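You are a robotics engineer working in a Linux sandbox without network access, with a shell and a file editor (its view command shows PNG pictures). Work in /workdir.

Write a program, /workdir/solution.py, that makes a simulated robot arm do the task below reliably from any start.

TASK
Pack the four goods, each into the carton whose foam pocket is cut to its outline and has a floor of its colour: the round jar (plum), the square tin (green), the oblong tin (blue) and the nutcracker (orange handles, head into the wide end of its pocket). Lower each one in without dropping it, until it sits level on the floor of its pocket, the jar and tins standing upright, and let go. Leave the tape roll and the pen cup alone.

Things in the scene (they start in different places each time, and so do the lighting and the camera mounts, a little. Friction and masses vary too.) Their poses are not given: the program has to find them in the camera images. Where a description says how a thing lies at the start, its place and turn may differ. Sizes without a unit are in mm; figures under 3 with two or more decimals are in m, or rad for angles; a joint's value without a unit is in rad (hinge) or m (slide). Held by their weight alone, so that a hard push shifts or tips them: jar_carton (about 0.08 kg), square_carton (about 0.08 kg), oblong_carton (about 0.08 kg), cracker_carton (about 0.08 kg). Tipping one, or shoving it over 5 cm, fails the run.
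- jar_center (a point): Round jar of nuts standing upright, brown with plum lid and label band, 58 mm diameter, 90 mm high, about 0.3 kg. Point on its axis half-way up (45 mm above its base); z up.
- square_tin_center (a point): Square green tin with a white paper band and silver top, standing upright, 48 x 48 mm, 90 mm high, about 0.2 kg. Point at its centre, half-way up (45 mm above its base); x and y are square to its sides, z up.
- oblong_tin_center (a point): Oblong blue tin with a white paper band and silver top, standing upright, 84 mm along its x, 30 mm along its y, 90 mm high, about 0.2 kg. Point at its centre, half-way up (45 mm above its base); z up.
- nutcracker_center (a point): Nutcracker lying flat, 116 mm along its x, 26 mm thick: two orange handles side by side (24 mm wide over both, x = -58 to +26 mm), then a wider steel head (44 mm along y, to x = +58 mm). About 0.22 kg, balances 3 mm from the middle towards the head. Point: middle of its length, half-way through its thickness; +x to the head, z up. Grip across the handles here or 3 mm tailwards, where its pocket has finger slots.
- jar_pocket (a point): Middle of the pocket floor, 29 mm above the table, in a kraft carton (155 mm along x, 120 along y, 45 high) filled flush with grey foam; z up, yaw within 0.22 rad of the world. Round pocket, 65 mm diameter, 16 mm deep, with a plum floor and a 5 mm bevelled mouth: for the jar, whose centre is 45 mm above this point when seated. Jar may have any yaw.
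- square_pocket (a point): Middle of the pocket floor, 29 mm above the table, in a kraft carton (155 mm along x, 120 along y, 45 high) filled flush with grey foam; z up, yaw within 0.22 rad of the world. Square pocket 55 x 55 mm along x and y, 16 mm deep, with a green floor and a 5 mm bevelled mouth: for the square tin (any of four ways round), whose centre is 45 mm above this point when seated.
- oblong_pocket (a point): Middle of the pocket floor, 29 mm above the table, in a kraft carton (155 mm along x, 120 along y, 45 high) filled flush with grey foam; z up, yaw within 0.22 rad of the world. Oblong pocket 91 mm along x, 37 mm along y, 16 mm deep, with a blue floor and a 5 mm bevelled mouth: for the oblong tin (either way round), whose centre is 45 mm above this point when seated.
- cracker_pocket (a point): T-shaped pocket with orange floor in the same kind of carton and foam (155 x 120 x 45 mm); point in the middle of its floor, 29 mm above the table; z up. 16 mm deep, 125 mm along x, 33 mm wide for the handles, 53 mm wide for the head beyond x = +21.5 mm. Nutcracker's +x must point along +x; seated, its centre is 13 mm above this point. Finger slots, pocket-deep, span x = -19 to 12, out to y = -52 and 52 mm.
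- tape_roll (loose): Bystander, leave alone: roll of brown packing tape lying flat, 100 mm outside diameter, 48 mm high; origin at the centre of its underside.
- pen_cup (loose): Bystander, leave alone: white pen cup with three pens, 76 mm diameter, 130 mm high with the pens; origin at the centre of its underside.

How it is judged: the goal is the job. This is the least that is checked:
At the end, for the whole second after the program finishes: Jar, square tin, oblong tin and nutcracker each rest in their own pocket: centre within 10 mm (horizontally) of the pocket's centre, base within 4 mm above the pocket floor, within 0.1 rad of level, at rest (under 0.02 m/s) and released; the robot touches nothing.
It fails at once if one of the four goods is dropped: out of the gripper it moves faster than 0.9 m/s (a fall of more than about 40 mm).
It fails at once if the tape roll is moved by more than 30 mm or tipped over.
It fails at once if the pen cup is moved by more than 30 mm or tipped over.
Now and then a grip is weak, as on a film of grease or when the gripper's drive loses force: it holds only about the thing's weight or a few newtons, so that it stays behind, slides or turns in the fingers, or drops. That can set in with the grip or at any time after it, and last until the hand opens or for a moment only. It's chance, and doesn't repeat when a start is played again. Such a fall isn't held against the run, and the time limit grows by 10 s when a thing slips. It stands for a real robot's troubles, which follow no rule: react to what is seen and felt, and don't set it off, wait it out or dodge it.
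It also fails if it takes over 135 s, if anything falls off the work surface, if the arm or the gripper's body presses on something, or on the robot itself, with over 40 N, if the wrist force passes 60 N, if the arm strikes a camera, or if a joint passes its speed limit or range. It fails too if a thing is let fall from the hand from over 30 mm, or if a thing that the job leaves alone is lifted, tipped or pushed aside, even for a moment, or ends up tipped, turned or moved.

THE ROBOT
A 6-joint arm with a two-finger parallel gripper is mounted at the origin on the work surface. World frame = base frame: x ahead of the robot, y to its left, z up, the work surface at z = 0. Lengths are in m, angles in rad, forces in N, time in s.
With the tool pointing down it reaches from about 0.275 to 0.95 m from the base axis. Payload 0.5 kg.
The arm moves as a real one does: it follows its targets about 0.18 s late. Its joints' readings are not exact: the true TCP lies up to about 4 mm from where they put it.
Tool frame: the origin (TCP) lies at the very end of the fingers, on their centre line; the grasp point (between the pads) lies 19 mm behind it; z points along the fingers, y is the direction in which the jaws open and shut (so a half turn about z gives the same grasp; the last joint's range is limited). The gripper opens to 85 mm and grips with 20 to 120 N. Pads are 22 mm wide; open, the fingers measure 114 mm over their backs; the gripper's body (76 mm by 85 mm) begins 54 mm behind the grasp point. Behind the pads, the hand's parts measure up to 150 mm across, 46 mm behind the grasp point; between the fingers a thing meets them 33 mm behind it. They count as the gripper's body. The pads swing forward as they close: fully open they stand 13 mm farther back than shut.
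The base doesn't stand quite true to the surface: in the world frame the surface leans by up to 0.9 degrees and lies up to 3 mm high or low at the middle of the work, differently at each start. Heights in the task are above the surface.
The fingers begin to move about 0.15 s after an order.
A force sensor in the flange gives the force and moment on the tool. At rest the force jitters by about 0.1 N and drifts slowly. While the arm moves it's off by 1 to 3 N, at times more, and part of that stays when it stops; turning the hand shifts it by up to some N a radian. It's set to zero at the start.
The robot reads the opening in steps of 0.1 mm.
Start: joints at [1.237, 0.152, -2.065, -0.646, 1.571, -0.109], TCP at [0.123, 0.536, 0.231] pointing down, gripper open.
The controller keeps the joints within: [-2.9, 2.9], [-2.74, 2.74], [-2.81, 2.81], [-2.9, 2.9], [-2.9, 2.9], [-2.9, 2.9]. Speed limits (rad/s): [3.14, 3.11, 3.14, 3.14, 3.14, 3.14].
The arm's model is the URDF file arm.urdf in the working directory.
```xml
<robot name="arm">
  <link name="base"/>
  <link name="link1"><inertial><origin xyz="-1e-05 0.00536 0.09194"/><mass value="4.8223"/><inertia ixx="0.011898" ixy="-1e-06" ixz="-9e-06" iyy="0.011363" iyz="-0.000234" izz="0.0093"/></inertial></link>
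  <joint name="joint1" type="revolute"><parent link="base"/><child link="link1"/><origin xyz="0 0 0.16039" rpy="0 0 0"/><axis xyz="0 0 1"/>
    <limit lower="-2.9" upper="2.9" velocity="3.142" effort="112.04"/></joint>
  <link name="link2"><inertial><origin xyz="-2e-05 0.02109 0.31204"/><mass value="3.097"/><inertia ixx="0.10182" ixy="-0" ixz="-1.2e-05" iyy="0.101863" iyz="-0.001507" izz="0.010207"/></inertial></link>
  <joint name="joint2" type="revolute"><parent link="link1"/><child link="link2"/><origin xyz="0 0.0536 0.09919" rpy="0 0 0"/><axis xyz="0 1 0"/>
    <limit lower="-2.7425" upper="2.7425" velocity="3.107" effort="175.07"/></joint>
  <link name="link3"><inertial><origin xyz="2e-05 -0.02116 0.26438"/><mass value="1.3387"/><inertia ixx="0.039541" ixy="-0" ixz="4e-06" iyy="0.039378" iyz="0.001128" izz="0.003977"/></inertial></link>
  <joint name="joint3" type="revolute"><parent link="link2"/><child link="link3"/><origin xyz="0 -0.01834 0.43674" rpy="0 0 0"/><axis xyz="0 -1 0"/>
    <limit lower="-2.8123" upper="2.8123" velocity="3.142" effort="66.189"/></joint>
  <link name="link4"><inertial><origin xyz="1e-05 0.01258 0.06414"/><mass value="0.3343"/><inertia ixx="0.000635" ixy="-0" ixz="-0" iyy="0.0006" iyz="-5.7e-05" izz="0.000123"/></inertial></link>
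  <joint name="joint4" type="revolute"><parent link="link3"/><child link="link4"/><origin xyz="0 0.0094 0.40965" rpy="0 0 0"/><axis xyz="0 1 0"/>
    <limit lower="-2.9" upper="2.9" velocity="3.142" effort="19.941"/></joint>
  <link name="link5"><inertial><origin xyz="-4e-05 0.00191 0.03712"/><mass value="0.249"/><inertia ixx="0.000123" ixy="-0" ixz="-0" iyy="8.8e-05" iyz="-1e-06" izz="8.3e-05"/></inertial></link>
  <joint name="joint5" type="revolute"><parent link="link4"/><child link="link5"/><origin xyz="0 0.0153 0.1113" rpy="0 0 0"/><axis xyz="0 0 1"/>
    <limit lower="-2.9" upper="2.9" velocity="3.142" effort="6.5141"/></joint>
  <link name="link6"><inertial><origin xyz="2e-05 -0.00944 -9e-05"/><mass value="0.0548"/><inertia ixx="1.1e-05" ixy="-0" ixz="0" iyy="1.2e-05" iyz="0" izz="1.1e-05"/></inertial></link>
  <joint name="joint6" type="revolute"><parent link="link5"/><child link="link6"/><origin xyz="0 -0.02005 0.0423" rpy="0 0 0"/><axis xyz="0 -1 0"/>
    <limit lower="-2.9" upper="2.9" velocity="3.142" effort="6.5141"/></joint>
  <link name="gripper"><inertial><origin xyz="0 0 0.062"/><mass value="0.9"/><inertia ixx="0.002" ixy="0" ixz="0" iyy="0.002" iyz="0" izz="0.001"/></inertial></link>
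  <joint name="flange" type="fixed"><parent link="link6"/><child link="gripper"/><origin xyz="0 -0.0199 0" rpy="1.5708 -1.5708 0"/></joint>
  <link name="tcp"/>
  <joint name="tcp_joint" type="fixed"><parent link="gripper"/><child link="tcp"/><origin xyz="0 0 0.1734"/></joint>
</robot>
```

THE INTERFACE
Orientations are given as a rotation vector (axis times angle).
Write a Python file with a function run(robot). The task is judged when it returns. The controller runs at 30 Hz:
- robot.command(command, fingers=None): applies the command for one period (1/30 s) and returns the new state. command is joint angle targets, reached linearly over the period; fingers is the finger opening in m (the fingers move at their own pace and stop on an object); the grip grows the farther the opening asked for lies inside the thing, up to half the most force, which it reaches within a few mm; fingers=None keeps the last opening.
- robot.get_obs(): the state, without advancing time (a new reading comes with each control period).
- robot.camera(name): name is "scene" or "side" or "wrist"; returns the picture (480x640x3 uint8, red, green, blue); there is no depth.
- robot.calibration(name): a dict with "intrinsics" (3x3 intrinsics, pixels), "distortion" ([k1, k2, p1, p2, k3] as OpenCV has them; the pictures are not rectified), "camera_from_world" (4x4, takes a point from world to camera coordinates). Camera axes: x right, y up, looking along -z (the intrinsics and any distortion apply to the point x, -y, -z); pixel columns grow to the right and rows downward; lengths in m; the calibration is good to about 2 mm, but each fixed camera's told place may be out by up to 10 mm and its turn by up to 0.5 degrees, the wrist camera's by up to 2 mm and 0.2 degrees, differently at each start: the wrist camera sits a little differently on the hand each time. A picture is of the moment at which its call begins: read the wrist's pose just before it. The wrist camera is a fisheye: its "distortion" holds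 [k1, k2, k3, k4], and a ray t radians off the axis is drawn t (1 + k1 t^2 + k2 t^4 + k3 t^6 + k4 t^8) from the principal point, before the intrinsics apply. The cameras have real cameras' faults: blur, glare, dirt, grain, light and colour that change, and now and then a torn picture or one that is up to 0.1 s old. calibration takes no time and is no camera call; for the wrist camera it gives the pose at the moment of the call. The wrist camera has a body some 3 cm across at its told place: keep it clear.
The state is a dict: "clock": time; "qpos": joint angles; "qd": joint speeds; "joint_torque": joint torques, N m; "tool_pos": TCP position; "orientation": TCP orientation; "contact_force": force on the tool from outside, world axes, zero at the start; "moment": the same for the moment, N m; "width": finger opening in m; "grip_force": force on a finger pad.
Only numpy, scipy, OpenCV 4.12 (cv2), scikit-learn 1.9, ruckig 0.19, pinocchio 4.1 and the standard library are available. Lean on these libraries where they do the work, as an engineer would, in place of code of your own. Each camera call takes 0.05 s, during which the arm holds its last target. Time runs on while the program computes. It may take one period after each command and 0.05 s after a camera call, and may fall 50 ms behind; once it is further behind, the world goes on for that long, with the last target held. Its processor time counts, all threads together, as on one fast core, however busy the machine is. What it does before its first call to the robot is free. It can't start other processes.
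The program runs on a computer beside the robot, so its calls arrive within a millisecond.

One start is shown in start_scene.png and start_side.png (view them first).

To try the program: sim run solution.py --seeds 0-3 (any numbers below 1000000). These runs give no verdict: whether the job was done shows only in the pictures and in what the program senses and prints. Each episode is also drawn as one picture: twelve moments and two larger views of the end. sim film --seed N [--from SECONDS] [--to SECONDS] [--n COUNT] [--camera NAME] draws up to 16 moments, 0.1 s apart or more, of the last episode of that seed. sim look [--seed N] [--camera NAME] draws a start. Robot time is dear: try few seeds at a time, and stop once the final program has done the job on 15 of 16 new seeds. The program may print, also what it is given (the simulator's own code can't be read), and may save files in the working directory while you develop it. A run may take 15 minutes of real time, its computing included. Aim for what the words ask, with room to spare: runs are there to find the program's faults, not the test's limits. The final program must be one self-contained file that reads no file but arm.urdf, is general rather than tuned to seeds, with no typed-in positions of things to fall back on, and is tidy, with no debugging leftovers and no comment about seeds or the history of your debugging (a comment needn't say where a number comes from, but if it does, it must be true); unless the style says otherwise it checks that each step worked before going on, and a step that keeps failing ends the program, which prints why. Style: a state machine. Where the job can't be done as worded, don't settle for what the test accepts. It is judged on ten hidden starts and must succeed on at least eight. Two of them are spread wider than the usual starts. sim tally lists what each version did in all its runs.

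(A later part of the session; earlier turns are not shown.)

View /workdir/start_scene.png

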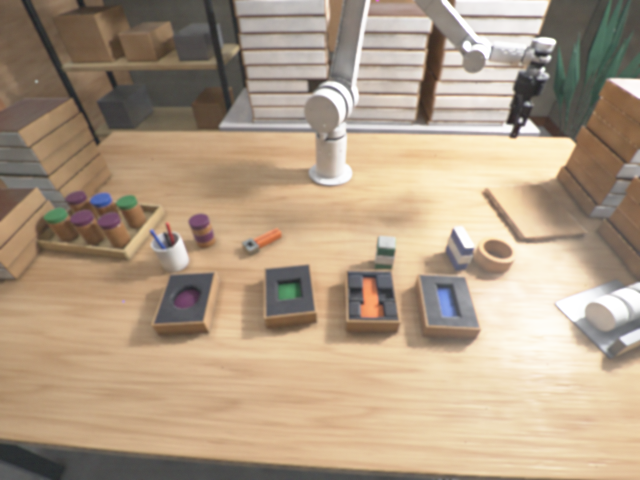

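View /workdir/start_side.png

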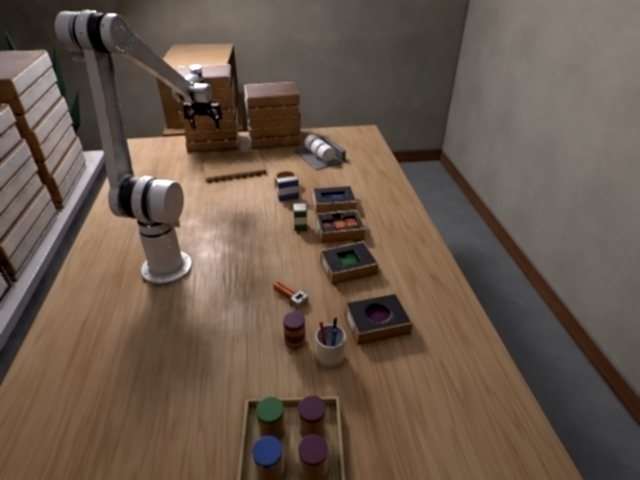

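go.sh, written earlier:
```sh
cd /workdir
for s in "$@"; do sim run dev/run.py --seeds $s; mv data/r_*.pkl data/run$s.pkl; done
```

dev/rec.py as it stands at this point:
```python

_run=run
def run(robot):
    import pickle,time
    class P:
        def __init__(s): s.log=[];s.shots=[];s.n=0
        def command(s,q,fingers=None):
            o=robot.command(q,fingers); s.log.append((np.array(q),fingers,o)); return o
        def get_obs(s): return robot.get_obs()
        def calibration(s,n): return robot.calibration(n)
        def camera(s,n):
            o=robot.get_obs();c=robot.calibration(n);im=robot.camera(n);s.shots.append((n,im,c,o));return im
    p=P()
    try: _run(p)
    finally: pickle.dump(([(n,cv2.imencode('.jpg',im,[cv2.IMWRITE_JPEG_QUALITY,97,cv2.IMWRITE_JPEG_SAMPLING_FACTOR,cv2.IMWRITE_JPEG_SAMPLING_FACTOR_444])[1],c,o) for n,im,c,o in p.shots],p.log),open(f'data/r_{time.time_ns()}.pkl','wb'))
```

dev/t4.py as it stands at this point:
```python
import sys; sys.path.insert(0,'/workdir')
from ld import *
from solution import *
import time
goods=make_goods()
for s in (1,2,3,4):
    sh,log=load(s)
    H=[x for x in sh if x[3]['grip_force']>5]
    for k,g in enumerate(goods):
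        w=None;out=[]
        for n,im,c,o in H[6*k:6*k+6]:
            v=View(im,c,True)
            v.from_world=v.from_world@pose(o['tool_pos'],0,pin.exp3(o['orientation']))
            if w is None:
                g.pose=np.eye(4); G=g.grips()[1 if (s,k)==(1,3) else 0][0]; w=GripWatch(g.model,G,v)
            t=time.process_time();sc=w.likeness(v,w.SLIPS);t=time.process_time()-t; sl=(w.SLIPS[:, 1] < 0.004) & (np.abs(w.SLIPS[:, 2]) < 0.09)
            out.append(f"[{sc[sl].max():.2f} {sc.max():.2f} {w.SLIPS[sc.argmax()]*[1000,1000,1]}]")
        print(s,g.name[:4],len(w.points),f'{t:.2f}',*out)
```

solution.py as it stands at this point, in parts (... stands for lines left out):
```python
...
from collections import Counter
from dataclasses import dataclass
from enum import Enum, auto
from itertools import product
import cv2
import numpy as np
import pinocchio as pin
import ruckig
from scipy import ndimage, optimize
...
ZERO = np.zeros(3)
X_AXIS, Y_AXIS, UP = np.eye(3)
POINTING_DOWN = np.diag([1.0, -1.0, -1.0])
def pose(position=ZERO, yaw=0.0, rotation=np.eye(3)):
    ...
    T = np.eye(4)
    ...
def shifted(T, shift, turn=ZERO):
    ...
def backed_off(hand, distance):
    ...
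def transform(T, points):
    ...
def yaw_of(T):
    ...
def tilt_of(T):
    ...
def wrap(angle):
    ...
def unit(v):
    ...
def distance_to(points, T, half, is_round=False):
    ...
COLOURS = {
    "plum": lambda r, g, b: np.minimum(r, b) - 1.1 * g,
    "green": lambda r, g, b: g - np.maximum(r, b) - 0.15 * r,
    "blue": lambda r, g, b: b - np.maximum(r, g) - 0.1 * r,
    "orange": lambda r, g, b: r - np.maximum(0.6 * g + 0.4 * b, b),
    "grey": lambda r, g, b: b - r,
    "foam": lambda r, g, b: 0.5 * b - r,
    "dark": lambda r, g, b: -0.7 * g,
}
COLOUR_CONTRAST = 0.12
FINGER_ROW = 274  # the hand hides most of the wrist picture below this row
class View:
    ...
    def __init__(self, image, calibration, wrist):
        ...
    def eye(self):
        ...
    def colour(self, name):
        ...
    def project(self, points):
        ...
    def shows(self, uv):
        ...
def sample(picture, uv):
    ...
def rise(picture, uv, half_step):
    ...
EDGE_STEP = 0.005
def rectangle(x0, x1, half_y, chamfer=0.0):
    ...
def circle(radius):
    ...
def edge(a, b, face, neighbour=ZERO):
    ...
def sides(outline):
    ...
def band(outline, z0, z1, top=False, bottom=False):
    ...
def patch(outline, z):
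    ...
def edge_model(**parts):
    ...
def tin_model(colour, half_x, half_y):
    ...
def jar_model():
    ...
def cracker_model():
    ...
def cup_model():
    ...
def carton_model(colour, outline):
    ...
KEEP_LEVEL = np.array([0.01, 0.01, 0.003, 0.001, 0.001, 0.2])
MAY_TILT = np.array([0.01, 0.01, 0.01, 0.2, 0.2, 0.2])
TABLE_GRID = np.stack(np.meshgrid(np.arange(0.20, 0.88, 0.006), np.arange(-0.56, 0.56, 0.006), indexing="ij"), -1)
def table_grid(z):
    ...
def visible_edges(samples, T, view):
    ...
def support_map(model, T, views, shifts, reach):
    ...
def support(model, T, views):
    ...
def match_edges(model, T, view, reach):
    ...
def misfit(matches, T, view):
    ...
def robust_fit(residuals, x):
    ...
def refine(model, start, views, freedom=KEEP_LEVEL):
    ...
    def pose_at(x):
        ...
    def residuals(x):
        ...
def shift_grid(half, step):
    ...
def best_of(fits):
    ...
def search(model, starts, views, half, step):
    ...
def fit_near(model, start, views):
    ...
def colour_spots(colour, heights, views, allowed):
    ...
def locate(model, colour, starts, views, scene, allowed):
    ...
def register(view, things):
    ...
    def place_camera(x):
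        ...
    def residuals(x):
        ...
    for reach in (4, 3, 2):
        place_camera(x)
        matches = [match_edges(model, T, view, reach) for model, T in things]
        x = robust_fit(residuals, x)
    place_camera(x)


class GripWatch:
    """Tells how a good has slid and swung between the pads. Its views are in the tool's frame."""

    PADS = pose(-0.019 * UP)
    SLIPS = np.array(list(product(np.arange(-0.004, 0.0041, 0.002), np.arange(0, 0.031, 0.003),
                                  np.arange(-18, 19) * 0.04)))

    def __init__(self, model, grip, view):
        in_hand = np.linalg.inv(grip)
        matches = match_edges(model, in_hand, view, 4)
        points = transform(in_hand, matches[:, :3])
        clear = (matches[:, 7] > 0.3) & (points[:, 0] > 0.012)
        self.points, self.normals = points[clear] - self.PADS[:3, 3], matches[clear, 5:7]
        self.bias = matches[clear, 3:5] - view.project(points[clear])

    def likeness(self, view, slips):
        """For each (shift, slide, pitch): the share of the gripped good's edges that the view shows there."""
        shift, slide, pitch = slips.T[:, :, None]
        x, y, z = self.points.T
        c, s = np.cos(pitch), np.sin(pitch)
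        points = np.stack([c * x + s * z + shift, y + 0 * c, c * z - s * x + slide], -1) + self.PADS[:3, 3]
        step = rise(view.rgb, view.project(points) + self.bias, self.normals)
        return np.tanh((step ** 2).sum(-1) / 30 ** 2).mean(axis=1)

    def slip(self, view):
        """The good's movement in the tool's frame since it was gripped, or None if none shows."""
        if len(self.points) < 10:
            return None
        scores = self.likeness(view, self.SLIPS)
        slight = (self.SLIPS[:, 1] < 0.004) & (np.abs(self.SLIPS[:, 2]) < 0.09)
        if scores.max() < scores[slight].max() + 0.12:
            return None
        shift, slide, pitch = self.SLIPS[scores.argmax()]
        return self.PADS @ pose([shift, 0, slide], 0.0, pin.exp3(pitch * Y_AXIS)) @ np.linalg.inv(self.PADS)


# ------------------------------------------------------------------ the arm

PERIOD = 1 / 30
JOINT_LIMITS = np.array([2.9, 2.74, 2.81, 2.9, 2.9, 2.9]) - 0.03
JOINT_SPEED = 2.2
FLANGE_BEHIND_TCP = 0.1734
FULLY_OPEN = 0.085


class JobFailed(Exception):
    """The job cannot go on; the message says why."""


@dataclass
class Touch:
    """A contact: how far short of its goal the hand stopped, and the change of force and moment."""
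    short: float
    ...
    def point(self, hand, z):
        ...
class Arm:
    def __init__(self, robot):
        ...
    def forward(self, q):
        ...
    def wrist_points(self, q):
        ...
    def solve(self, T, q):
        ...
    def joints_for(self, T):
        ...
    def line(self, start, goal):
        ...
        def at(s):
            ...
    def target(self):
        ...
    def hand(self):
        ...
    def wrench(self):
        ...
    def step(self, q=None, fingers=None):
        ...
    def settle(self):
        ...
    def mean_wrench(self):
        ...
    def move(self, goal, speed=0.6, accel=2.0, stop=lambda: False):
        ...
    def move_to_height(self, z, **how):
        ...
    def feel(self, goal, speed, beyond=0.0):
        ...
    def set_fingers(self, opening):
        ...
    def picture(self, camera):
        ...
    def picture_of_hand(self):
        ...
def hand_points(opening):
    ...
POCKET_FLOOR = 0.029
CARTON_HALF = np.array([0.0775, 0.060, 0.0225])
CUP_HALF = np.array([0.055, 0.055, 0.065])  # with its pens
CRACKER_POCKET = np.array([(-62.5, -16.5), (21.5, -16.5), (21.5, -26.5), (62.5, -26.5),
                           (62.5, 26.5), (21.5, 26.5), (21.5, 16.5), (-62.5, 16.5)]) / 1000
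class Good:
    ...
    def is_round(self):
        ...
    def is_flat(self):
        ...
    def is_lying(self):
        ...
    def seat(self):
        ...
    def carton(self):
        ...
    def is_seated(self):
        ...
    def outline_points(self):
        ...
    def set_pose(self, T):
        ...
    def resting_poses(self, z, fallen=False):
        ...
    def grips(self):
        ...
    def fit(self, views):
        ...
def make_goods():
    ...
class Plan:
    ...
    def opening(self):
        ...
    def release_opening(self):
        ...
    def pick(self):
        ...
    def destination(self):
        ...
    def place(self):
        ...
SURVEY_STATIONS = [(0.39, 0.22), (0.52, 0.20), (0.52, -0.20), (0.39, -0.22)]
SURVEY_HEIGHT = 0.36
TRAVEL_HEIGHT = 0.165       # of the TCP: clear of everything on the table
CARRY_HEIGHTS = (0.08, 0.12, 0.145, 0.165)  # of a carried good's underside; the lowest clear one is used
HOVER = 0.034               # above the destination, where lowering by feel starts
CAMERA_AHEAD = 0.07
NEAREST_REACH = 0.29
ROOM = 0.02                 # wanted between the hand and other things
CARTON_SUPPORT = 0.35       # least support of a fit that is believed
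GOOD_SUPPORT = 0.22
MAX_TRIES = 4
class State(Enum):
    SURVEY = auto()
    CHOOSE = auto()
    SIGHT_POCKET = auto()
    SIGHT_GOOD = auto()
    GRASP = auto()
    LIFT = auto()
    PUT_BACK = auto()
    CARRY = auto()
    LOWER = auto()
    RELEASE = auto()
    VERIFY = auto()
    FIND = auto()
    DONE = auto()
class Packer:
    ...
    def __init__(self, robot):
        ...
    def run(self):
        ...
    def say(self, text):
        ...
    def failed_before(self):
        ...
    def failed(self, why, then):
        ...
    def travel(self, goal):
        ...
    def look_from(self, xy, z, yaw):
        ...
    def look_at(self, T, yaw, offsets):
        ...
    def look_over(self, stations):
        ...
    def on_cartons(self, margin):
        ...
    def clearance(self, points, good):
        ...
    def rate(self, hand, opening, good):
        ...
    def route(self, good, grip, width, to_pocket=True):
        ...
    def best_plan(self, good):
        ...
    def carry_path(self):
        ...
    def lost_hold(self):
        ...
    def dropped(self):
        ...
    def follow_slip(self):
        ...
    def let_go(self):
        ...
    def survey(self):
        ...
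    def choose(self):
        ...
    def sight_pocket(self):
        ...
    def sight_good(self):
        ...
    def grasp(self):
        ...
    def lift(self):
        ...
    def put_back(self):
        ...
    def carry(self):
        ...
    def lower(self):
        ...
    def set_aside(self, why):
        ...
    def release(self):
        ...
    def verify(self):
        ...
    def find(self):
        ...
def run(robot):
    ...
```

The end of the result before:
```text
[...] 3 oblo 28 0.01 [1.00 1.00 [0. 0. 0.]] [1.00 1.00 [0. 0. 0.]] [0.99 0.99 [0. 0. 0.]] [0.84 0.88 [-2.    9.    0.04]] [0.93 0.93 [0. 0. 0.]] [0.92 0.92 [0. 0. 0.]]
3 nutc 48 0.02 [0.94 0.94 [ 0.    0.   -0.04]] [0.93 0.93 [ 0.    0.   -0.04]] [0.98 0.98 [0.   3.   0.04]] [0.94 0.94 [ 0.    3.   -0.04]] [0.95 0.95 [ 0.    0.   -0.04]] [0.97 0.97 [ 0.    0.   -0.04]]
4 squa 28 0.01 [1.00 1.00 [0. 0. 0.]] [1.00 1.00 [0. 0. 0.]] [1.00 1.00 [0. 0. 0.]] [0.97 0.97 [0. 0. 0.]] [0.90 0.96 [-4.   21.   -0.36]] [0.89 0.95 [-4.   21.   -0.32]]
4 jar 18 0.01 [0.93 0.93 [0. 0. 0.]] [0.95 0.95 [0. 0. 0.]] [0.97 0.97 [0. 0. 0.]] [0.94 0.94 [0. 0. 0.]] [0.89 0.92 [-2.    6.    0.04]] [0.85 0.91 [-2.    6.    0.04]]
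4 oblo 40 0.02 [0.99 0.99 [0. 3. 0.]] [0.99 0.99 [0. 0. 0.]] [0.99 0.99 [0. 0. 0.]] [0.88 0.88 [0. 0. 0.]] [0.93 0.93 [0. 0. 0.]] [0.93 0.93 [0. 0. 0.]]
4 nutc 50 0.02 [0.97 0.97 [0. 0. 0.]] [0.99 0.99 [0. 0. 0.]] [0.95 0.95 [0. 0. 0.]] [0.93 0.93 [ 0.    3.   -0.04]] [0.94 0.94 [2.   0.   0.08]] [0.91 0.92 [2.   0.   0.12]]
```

```bash
cd /workdir; python - <<'E'
s=open('solution.py').read()
a=s.index("class GripWatch");b=s.index("# ------------------------------------------------------------------ the arm")
s=s[:a]+'''class GripWatch:
    """Tells how a good has slid and swung between the pads. Its views are in the tool's frame."""

    PADS = pose(-0.019 * UP)
    SLIPS = np.array(list(product((0.0, -0.001, 0.001), np.arange(21) * 0.0015, np.arange(-40, 41) * 0.02)))

    def __init__(self, model, grip, view):
        """Note where the edges of the good's front, which the fingers leave in sight, show now."""
        in_hand = np.linalg.inv(grip)
        edges = [visible_edges(samples, in_hand, view) for _, samples in model]
        points, uv, normals, _ = (np.concatenate(column) for column in zip(*edges))
        points = transform(in_hand, points)
        offsets = np.arange(-4, 4.1, 0.25)
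        strength = self.edge_strength(view, uv[:, None] + offsets[:, None] * normals[:, None], normals[:, None])
        best = strength.argmax(axis=1)
        keep = (strength.max(axis=1) > 25) & (np.abs(offsets[best]) < 4) & (points[:, 0] > 0.012)
        self.points, self.normals = points[keep] - self.PADS[:3, 3], normals[keep]
        self.bias = offsets[best[keep], None] * self.normals

    @staticmethod
    def edge_strength(view, uv, normals):
        return np.linalg.norm(rise(view.rgb, uv, 0.75 * normals), axis=-1)

    def likeness(self, view):
        """For each slip (shift, slide, pitch): the share of the noted edges that the view shows there."""
        shift, slide, pitch = self.SLIPS.T[:, :, None]
        x, y, z = self.points.T
        c, s = np.cos(pitch), np.sin(pitch)
        points = np.stack(np.broadcast_arrays(c * x + s * z + shift, y, c * z - s * x + slide), -1)
        uv = view.project(points + self.PADS[:3, 3]) + self.bias
        before, on, after = (self.edge_strength(view, uv + d * self.normals, self.normals) for d in (-1.5, 0, 1.5))
        beside = np.maximum(before, after)
        return np.clip(4 * (on - beside) / (on + 12) + 0.3 * np.tanh(on / 25), 0, 1).mean(axis=1)

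    def slip(self, view):
        """The good's movement in the tool's frame since it was noted, or None if none shows."""
        if len(self.points) < 10:
            return None
        scores = self.likeness(view)
        slight = (self.SLIPS[:, 1] < 0.004) & (np.abs(self.SLIPS[:, 2]) < 0.07)
        if scores.max() < scores[slight].max() + 0.15:
            return None
        shift, slide, pitch = self.SLIPS[scores.argmax()]
        return self.PADS @ pose([shift, 0, slide], 0.0, pin.exp3(pitch * Y_AXIS)) @ np.linalg.inv(self.PADS)


'''+s[b:]
open('solution.py','w').write(s)
E
cd dev; sed -i 's/w.likeness(v,w.SLIPS)/w.likeness(v)/; s/< 0.09/< 0.07/' t4.py; python t4.py
cat > rec.py <<'E'

_run=run
def _wrap():
    for st in State:
        if st is State.DONE: continue
        def mk(f,name):
            def g(self):
                r=f(self); self.say(f"   .{name} {' '.join(NOTES)}"); NOTES.clear(); return r
            return g
        setattr(Packer,st.name.lower(),mk(getattr(Packer,st.name.lower()),st.name))
    global locate,fit_near
    l0=locate
    def locate(*a):
        r=l0(*a)
        if r[1] is not None: NOTES.append(f"\n        loc {a[1]} {r[0]:.2f} {r[1][:3,3].round(3)} tilt {tilt_of(r[1]):.1f}")
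        return r
    f0=fit_near
    def fit_near(m,T,v):
        r=f0(m,T,v); NOTES.append(f"near {r[0]:.2f} {((r[1]-T)[:3,3]*1000).round(1)}"); return r
    g0=Good.fit
    def fit(s,v):
        r=g0(s,v)
        if tilt_of(s.pose)>.02: NOTES.append(f"tilt {tilt_of(s.pose):.2f} {r:.2f} {s.pose[:3,3].round(3)}")
        return r
    Good.fit=fit
    e0=Arm.feel
    def feel(s,*a,**k):
        r=e0(s,*a,**k)
        if r: NOTES.append(f"touch {r.short*1000:.1f} F{r.force.round(1)}")
        return r
    Arm.feel=feel
    k0=GripWatch.likeness
    def lk(s,v):
        sc=k0(s,v); sl=(s.SLIPS[:, 1] < 0.004) & (np.abs(s.SLIPS[:, 2]) < 0.07)
        NOTES.append(f"watch n{len(s.points)} {sc[sl].max():.2f}/{sc.max():.2f} {(s.SLIPS[sc.argmax()]*[1000,1000,1]).round(2)}"); return sc
    GripWatch.likeness=lk
    c0=Packer.carry_path
    def cp(s):
        r=c0(s); NOTES.append(f"z {r[0][2,3]:.3f} crowd {s.plan.crowding:.3f} cost {s.plan.cost:.1f} q6 {s.arm.q[5]:.1f}"); return r
    Packer.carry_path=cp
NOTES=[]
HOOK=None
def run(robot):
    import pickle,time
    np.set_printoptions(suppress=True)
    _wrap()
    class P:
        def __init__(s): s.log=[];s.shots=[];s.n=0
        def command(s,q,fingers=None):
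            if HOOK: q,fingers=HOOK(robot,q,fingers)
            o=robot.command(q,fingers); s.log.append((np.array(q),fingers,o)); return o
        def get_obs(s): return robot.get_obs()
        def calibration(s,n): return robot.calibration(n)
        def camera(s,n):
            o=robot.get_obs();c=robot.calibration(n);im=robot.camera(n);s.n+=1
            if s.n%3==2: s.shots.append((n,im,c,o))
            return im
    p=P()
    try: _run(p)
    finally:
        g=np.array([l[2]['grip_force'] for l in p.log]);t=np.array([l[2]['clock'] for l in p.log])
        on=np.flatnonzero(np.diff((g>.3).astype(int)))
        print('grips',[(float(t[a].round(1)),int(g[a+6:b-4].min())) for a,b in zip(on[::2],on[1::2]) if b-a>12])
        pickle.dump(([(n,cv2.imencode('.jpg',im,[cv2.IMWRITE_JPEG_QUALITY,97,cv2.IMWRITE_JPEG_SAMPLING_FACTOR,cv2.IMWRITE_JPEG_SAMPLING_FACTOR_444])[1],c,o) for n,im,c,o in p.shots],p.log),open(f'data/r_{time.time_ns()}.pkl','wb'))
E
cd ..; cat solution.py dev/rec.py > dev/run.py; bash dev/go.sh 24 9
```

```text
1 squa 31 0.05 [1.00 1.00 [0. 0. 0.]] [0.93 0.93 [0. 0. 0.]] [0.91 0.91 [0. 0. 0.]] [0.70 0.72 [-1.   4.5  0. ]] [0.74 0.74 [0. 0. 0.]] [0.76 0.76 [ 1.    0.   -0.02]]
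1 jar 28 0.04 [0.96 0.96 [0. 0. 0.]] [0.91 0.91 [0. 0. 0.]] [0.61 0.65 [-1.   15.   -0.28]] [0.67 0.69 [-1.   4.5  0. ]] [0.71 0.71 [0. 0. 0.]] [0.70 0.70 [0. 0. 0.]]
1 oblo 33 0.05 [1.00 1.00 [0. 0. 0.]] [0.96 0.96 [0. 0. 0.]] [0.83 0.83 [0. 0. 0.]] [0.42 0.52 [ 1.    0.   -0.26]] [0.39 0.48 [ 0.   3.  -0.2]] [0.34 0.50 [ 1.    1.5  -0.32]]
1 nutc 28 0.05 [0.94 0.94 [0. 0. 0.]] [0.79 0.79 [-1.    3.    0.06]] [0.85 0.85 [-1.    3.    0.06]] [0.67 0.72 [-1.  18.   0.7]] [0.69 0.69 [-1.    0.    0.08]] [0.75 0.75 [ 1.    0.   -0.02]]
2 squa 20 0.03 [1.00 1.00 [0. 0. 0.]] [1.00 1.00 [0. 0. 0.]] [0.97 0.97 [ 0.    0.   -0.02]] [0.70 0.79 [-1.   16.5  -0.12]] [0.79 0.79 [ 1.    1.5  -0.06]] [0.85 0.85 [ 1.    1.5  -0.06]]
2 jar 14 0.02 [0.96 0.96 [0. 0. 0.]] [0.86 0.86 [ 0.    1.5  -0.02]] [0.64 0.75 [ 0.   15.   -0.34]] [0.70 0.70 [0.  1.5 0. ]] [0.67 0.68 [ 0.   30.    0.06]] [0.71 0.71 [0.   0.   0.04]]
2 oblo 34 0.05 [1.00 1.00 [0. 0. 0.]] [0.97 0.97 [0. 0. 0.]] [0.82 0.82 [0. 0. 0.]] [0.57 0.57 [0.   1.5  0.02]] [0.50 0.50 [0. 0. 0.]] [0.42 0.49 [ 0.    9.   -0.06]]
2 nutc 46 0.07 [0.93 0.93 [0. 0. 0.]] [0.83 0.83 [0. 0. 0.]] [0.58 0.63 [1.   3.   0.14]] [0.63 0.63 [0.   1.5  0.04]] [0.63 0.63 [0.   0.   0.02]] [0.76 0.76 [0.   0.   0.02]]
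3 squa 29 0.04 [0.99 0.99 [0. 0. 0.]] [0.95 0.95 [0. 0. 0.]] [0.87 0.87 [0. 0. 0.]] [0.69 0.69 [0. 0. 0.]] [0.70 0.70 [ 1.    0.   -0.04]] [0.73 0.73 [ 1.    0.   -0.04]]
3 jar 29 0.04 [0.99 0.99 [0. 0. 0.]] [1.00 1.00 [0. 0. 0.]] [0.68 0.68 [0. 0. 0.]] [0.70 0.70 [0. 0. 0.]] [0.74 0.74 [0. 0. 0.]] [0.64 0.64 [0. 0. 0.]]
3 oblo 33 0.05 [1.00 1.00 [0. 0. 0.]] [0.97 0.97 [0. 0. 0.]] [0.91 0.91 [0. 0. 0.]] [0.49 0.57 [ 0.   19.5  -0.52]] [0.44 0.58 [ 0.   19.5  -0.52]] [0.49 0.58 [ 0.   19.5  -0.52]]
3 nutc 38 0.05 [0.97 0.97 [0. 0. 0.]] [0.90 0.90 [0. 0. 0.]] [0.80 0.80 [0. 0. 0.]] [0.45 0.50 [-1.    1.5  -0.12]] [0.51 0.51 [0. 3. 0.]] [0.44 0.44 [0.  1.5 0. ]]
4 squa 35 0.05 [0.99 0.99 [0. 0. 0.]] [0.99 0.99 [0. 0. 0.]] [0.93 0.93 [0. 0. 0.]] [0.83 0.83 [0. 0. 0.]] [0.71 0.71 [0. 0. 0.]] [0.62 0.65 [ 1.    3.   -0.08]]
4 jar 26 0.03 [0.97 0.97 [0. 0. 0.]] [0.96 0.96 [0. 0. 0.]] [0.80 0.80 [-1.  3.  0.]] [0.74 0.74 [-1.    3.    0.02]] [0.83 0.83 [-1.    3.    0.02]] [0.82 0.82 [0. 0. 0.]]
4 oblo 41 0.06 [0.98 0.98 [0. 0. 0.]] [0.95 0.95 [0. 0. 0.]] [0.79 0.79 [0. 0. 0.]] [0.59 0.59 [-1.  3.  0.]] [0.54 0.57 [ 1.   27.   -0.08]] [0.48 0.49 [ 1.   25.5  -0.08]]
4 nutc 45 0.07 [0.97 0.97 [0. 0. 0.]] [0.94 0.94 [0.   1.5  0.02]] [0.72 0.72 [0. 0. 0.]] [0.50 0.52 [ 0.    0.   -0.16]] [0.42 0.49 [ 0.    0.   -0.16]] [0.38 0.41 [ 0.    0.   -0.14]]
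seed 24: ran (77.81 s, 3.46 s of it while the program computed)
  peaks (forces smoothed over 0.04 s; joint_speed as a share of its limit): {'wrist_N': 12.76, 'joint_speed': 0.67}
  printed:
      5.8 s     .SURVEY 
            loc green 0.83 [0.631 0.276 0.034] tilt 0.1 
            loc plum 0.96 [ 0.551 -0.266  0.027] tilt 0.0 
            loc blue 0.90 [0.693 0.078 0.033] tilt 0.0 
            loc orange 0.87 [ 0.595 -0.101  0.029] tilt 0.0 
            loc green 0.58 [0.487 0.029 0.045] tilt 0.0 
            loc plum 0.77 [ 0.371 -0.207  0.042] tilt 0.0 
            loc blue 0.69 [ 0.425 -0.089  0.044] tilt 0.0 
            loc orange 0.49 [0.492 0.16  0.02 ] tilt 0.0 
            loc grey 0.87 [ 0.485 -0.444  0.041] tilt 0.0
      9.0 s     .CHOOSE 
     11.0 s     .SIGHT_POCKET near 0.88 [ 0.4 -1.2 -2. ]
     13.8 s     .SIGHT_GOOD near 0.41 [ 0.1  0.2 -1.4]
     17.5 s     .GRASP 
     18.3 s     .LIFT watch n39 0.94/0.94 [0. 0. 0.]
     21.0 s     .CARRY z 0.129 crowd 0.000 cost 0.2 q6 -0.5
     22.8 s  LOWER square tin: it stops 20 mm above the floor
     22.8 s     .LOWER watch n39 0.59/0.67 [1.   6.   0.14] touch 19.9 F[-4.  -2.4 14.5] watch n39 0.53/0.54 [ 1.    4.5  -0.04]
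     24.2 s     .LOWER watch n39 0.53/0.63 [ 1.    4.5  -0.04] touch 6.4 F[-2.7 -1.1 10. ]
     25.3 s     .RELEASE 
     26.6 s  the square tin is packed
     26.6 s     .VERIFY near 0.77 [0.6 3.6 0.7] near 0.69 [2.1 3.2 0.8]
     26.9 s     .CHOOSE 
     28.8 s     .SIGHT_POCKET near 0.90 [ 2.9 -2.4 -3.4]
     31.6 s     .SIGHT_GOOD near 0.69 [ 3.4 -2.5 -0.1]
     35.3 s     .GRASP 
     36.1 s     .LIFT watch n19 1.00/1.00 [0. 0. 0.]
     38.7 s     .CARRY z 0.129 crowd 0.000 cost 0.1 q6 0.4
     40.3 s     .LOWER watch n19 0.59/0.72 [ 0. 30.  0.] touch 4.1 F[-1.6  0.8  6.9]
     41.4 s     .RELEASE 
     42.9 s  the jar is packed
     42.9 s     .VERIFY near 0.82 [-0.3  0.1 -0.1] near 0.67 [0.1 2.9 2.3]
     43.1 s     .CHOOSE 
     44.4 s     .SIGHT_POCKET near 0.92 [ 1.1 -1.2 -3.4]
     47.5 s     .SIGHT_GOOD near 0.72 [-2.  -1.2 -2.3]
     51.2 s     .GRASP 
     52.1 s     .LIFT 
     55.1 s     .CARRY z 0.129 crowd 0.000 cost 0.2 q6 -1.6
     56.9 s     .LOWER touch 1.7 F[-2.5 -0.3  8.5]
     58.0 s     .RELEASE 
     59.4 s  the oblong tin is packed
     59.4 s     .VERIFY near 0.89 [-0.  -0.6 -0.2] near 0.77 [0.2 2.5 4.3]
     59.7 s     .CHOOSE 
     61.0 s     .SIGHT_POCKET near 0.79 [ 1.2 -0.2 -2.7]
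     64.2 s     .SIGHT_GOOD near 0.61 [-3.6 -1.9 -4.3]
     67.8 s     .GRASP 
     68.7 s     .LIFT watch n29 1.00/1.00 [0.   1.5  0.02]
     71.8 s     .CARRY z 0.085 crowd 0.000 cost 0.4 q6 -1.9
     73.5 s     .LOWER watch n29 0.52/0.60 [ 0.   10.5   0.26] touch 3.1 F[-2.8  0.6 11.4]
     74.6 s     .RELEASE 
     76.2 s  the nutcracker is packed
     76.2 s     .VERIFY near 0.88 [-0.5 -0.8 -0.7] near 0.51 [-1.8  2.1  1.9]
     76.2 s     .CHOOSE 
     76.2 s  all four goods are packed
    grips [(17.3, 18), (35.2, 63), (51.1, 59), (67.6, 62)]
seed 24 drawn, picture: /workdir/pics/film_13_24.png
1 run
seed 9: ran (80.13 s, 4.44 s of it while the program computed)
  peaks (forces smoothed over 0.04 s; joint_speed as a share of its limit): {'wrist_N': 9.83, 'joint_speed': 0.68}
  printed:
      5.8 s     .SURVEY 
            loc green 0.83 [0.624 0.157 0.028] tilt 0.0 
            loc plum 0.76 [0.546 0.369 0.031] tilt 0.0 
            loc blue 0.94 [ 0.628 -0.305  0.03 ] tilt 0.0 
            loc orange 0.94 [ 0.608 -0.065  0.029] tilt 0.0 
            loc green 0.65 [0.415 0.158 0.05 ] tilt 0.0 
            loc plum 0.79 [ 0.369 -0.213  0.05 ] tilt 0.0 
            loc blue 0.68 [ 0.459 -0.073  0.049] tilt 0.0 
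            loc orange 0.67 [0.346 0.37  0.019] tilt 0.0 
            loc grey 0.86 [ 0.503 -0.437  0.049] tilt 0.0
     10.1 s     .CHOOSE 
     11.8 s     .SIGHT_POCKET near 0.89 [ 0.4 -0.4 -2. ]
     14.4 s     .SIGHT_GOOD near 0.60 [-1.9  0.9 -5. ]
     18.1 s     .GRASP 
     19.0 s     .LIFT watch n35 0.95/0.95 [0. 0. 0.]
     21.6 s     .CARRY z 0.129 crowd 0.000 cost 0.0 q6 0.5
     23.4 s     .LOWER watch n35 0.73/0.73 [-1.  3.  0.] touch 0.5 F[-2.2 -1.   7.8]
     24.5 s     .RELEASE 
     26.0 s  the square tin is packed
     26.0 s     .VERIFY near 0.81 [-0.3  0.1  0.1] near 0.65 [ 1.4 -1.6 -3. ]
     26.2 s     .CHOOSE 
     27.2 s     .SIGHT_POCKET near 0.85 [-0.9  1.3 -4.9]
     30.3 s     .SIGHT_GOOD near 0.68 [ 1.6 -0.5 -3.6]
     34.0 s     .GRASP 
     34.8 s     .LIFT watch n16 0.97/0.97 [0. 0. 0.]
     38.7 s     .CARRY z 0.169 crowd 0.000 cost 0.0 q6 -0.1
     40.6 s     .LOWER watch n16 0.67/0.69 [-1.   4.5  0. ] touch 0.5 F[-1.5 -1.2  7.1]
     41.7 s     .RELEASE 
     43.1 s  the jar is packed
     43.1 s     .VERIFY near 0.80 [-0.1 -0.5 -0.7] near 0.65 [ 1.3 -1.9 -0.6]
     43.4 s     .CHOOSE 
     45.5 s     .SIGHT_POCKET near 0.90 [ 1.9 -0.9 -1.5]
     48.8 s     .SIGHT_GOOD near 0.86 [-0.1 -0.3 -3.9]
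     52.5 s     .GRASP 
     53.3 s     .LIFT watch n37 0.94/0.94 [0. 0. 0.]
     56.4 s     .CARRY z 0.129 crowd 0.000 cost 0.2 q6 1.2
     58.2 s     .LOWER watch n37 0.66/0.66 [0. 0. 0.] touch 0.5 F[-2.1  1.3  9.4]
     59.3 s     .RELEASE 
     60.8 s  the oblong tin is packed
     60.8 s     .VERIFY near 0.90 [-0.4 -0.1 -0.3] near 0.80 [-0.4 -2.2 -5.7]
     61.0 s     .CHOOSE 
     62.0 s     .SIGHT_POCKET near 0.94 [ 1.4 -0.2 -1.6]
     65.5 s     .SIGHT_GOOD near 0.84 [-2.8  1.8 -5.1]
     69.1 s     .GRASP 
     70.1 s     .LIFT watch n34 0.78/0.78 [ 0.    0.   -0.02]
     74.1 s     .CARRY z 0.085 crowd 0.000 cost 0.7 q6 2.7
     75.7 s     .LOWER watch n34 0.55/0.55 [1.   0.   0.04] touch 3.3 F[-3.5  1.2 11. ]
     76.8 s     .RELEASE 
     78.5 s  the nutcracker is packed
     78.5 s     .VERIFY near 0.90 [-0.7  0.1 -0.1] near 0.74 [-0.1 -2.  -4.2]
     78.5 s     .CHOOSE 
     78.5 s  all four goods are packed
    grips [(18.0, 62), (33.9, 63), (52.3, 59), (69.0, 60)]
seed 9 drawn, picture: /workdir/pics/film_14_9.png
1 run
```

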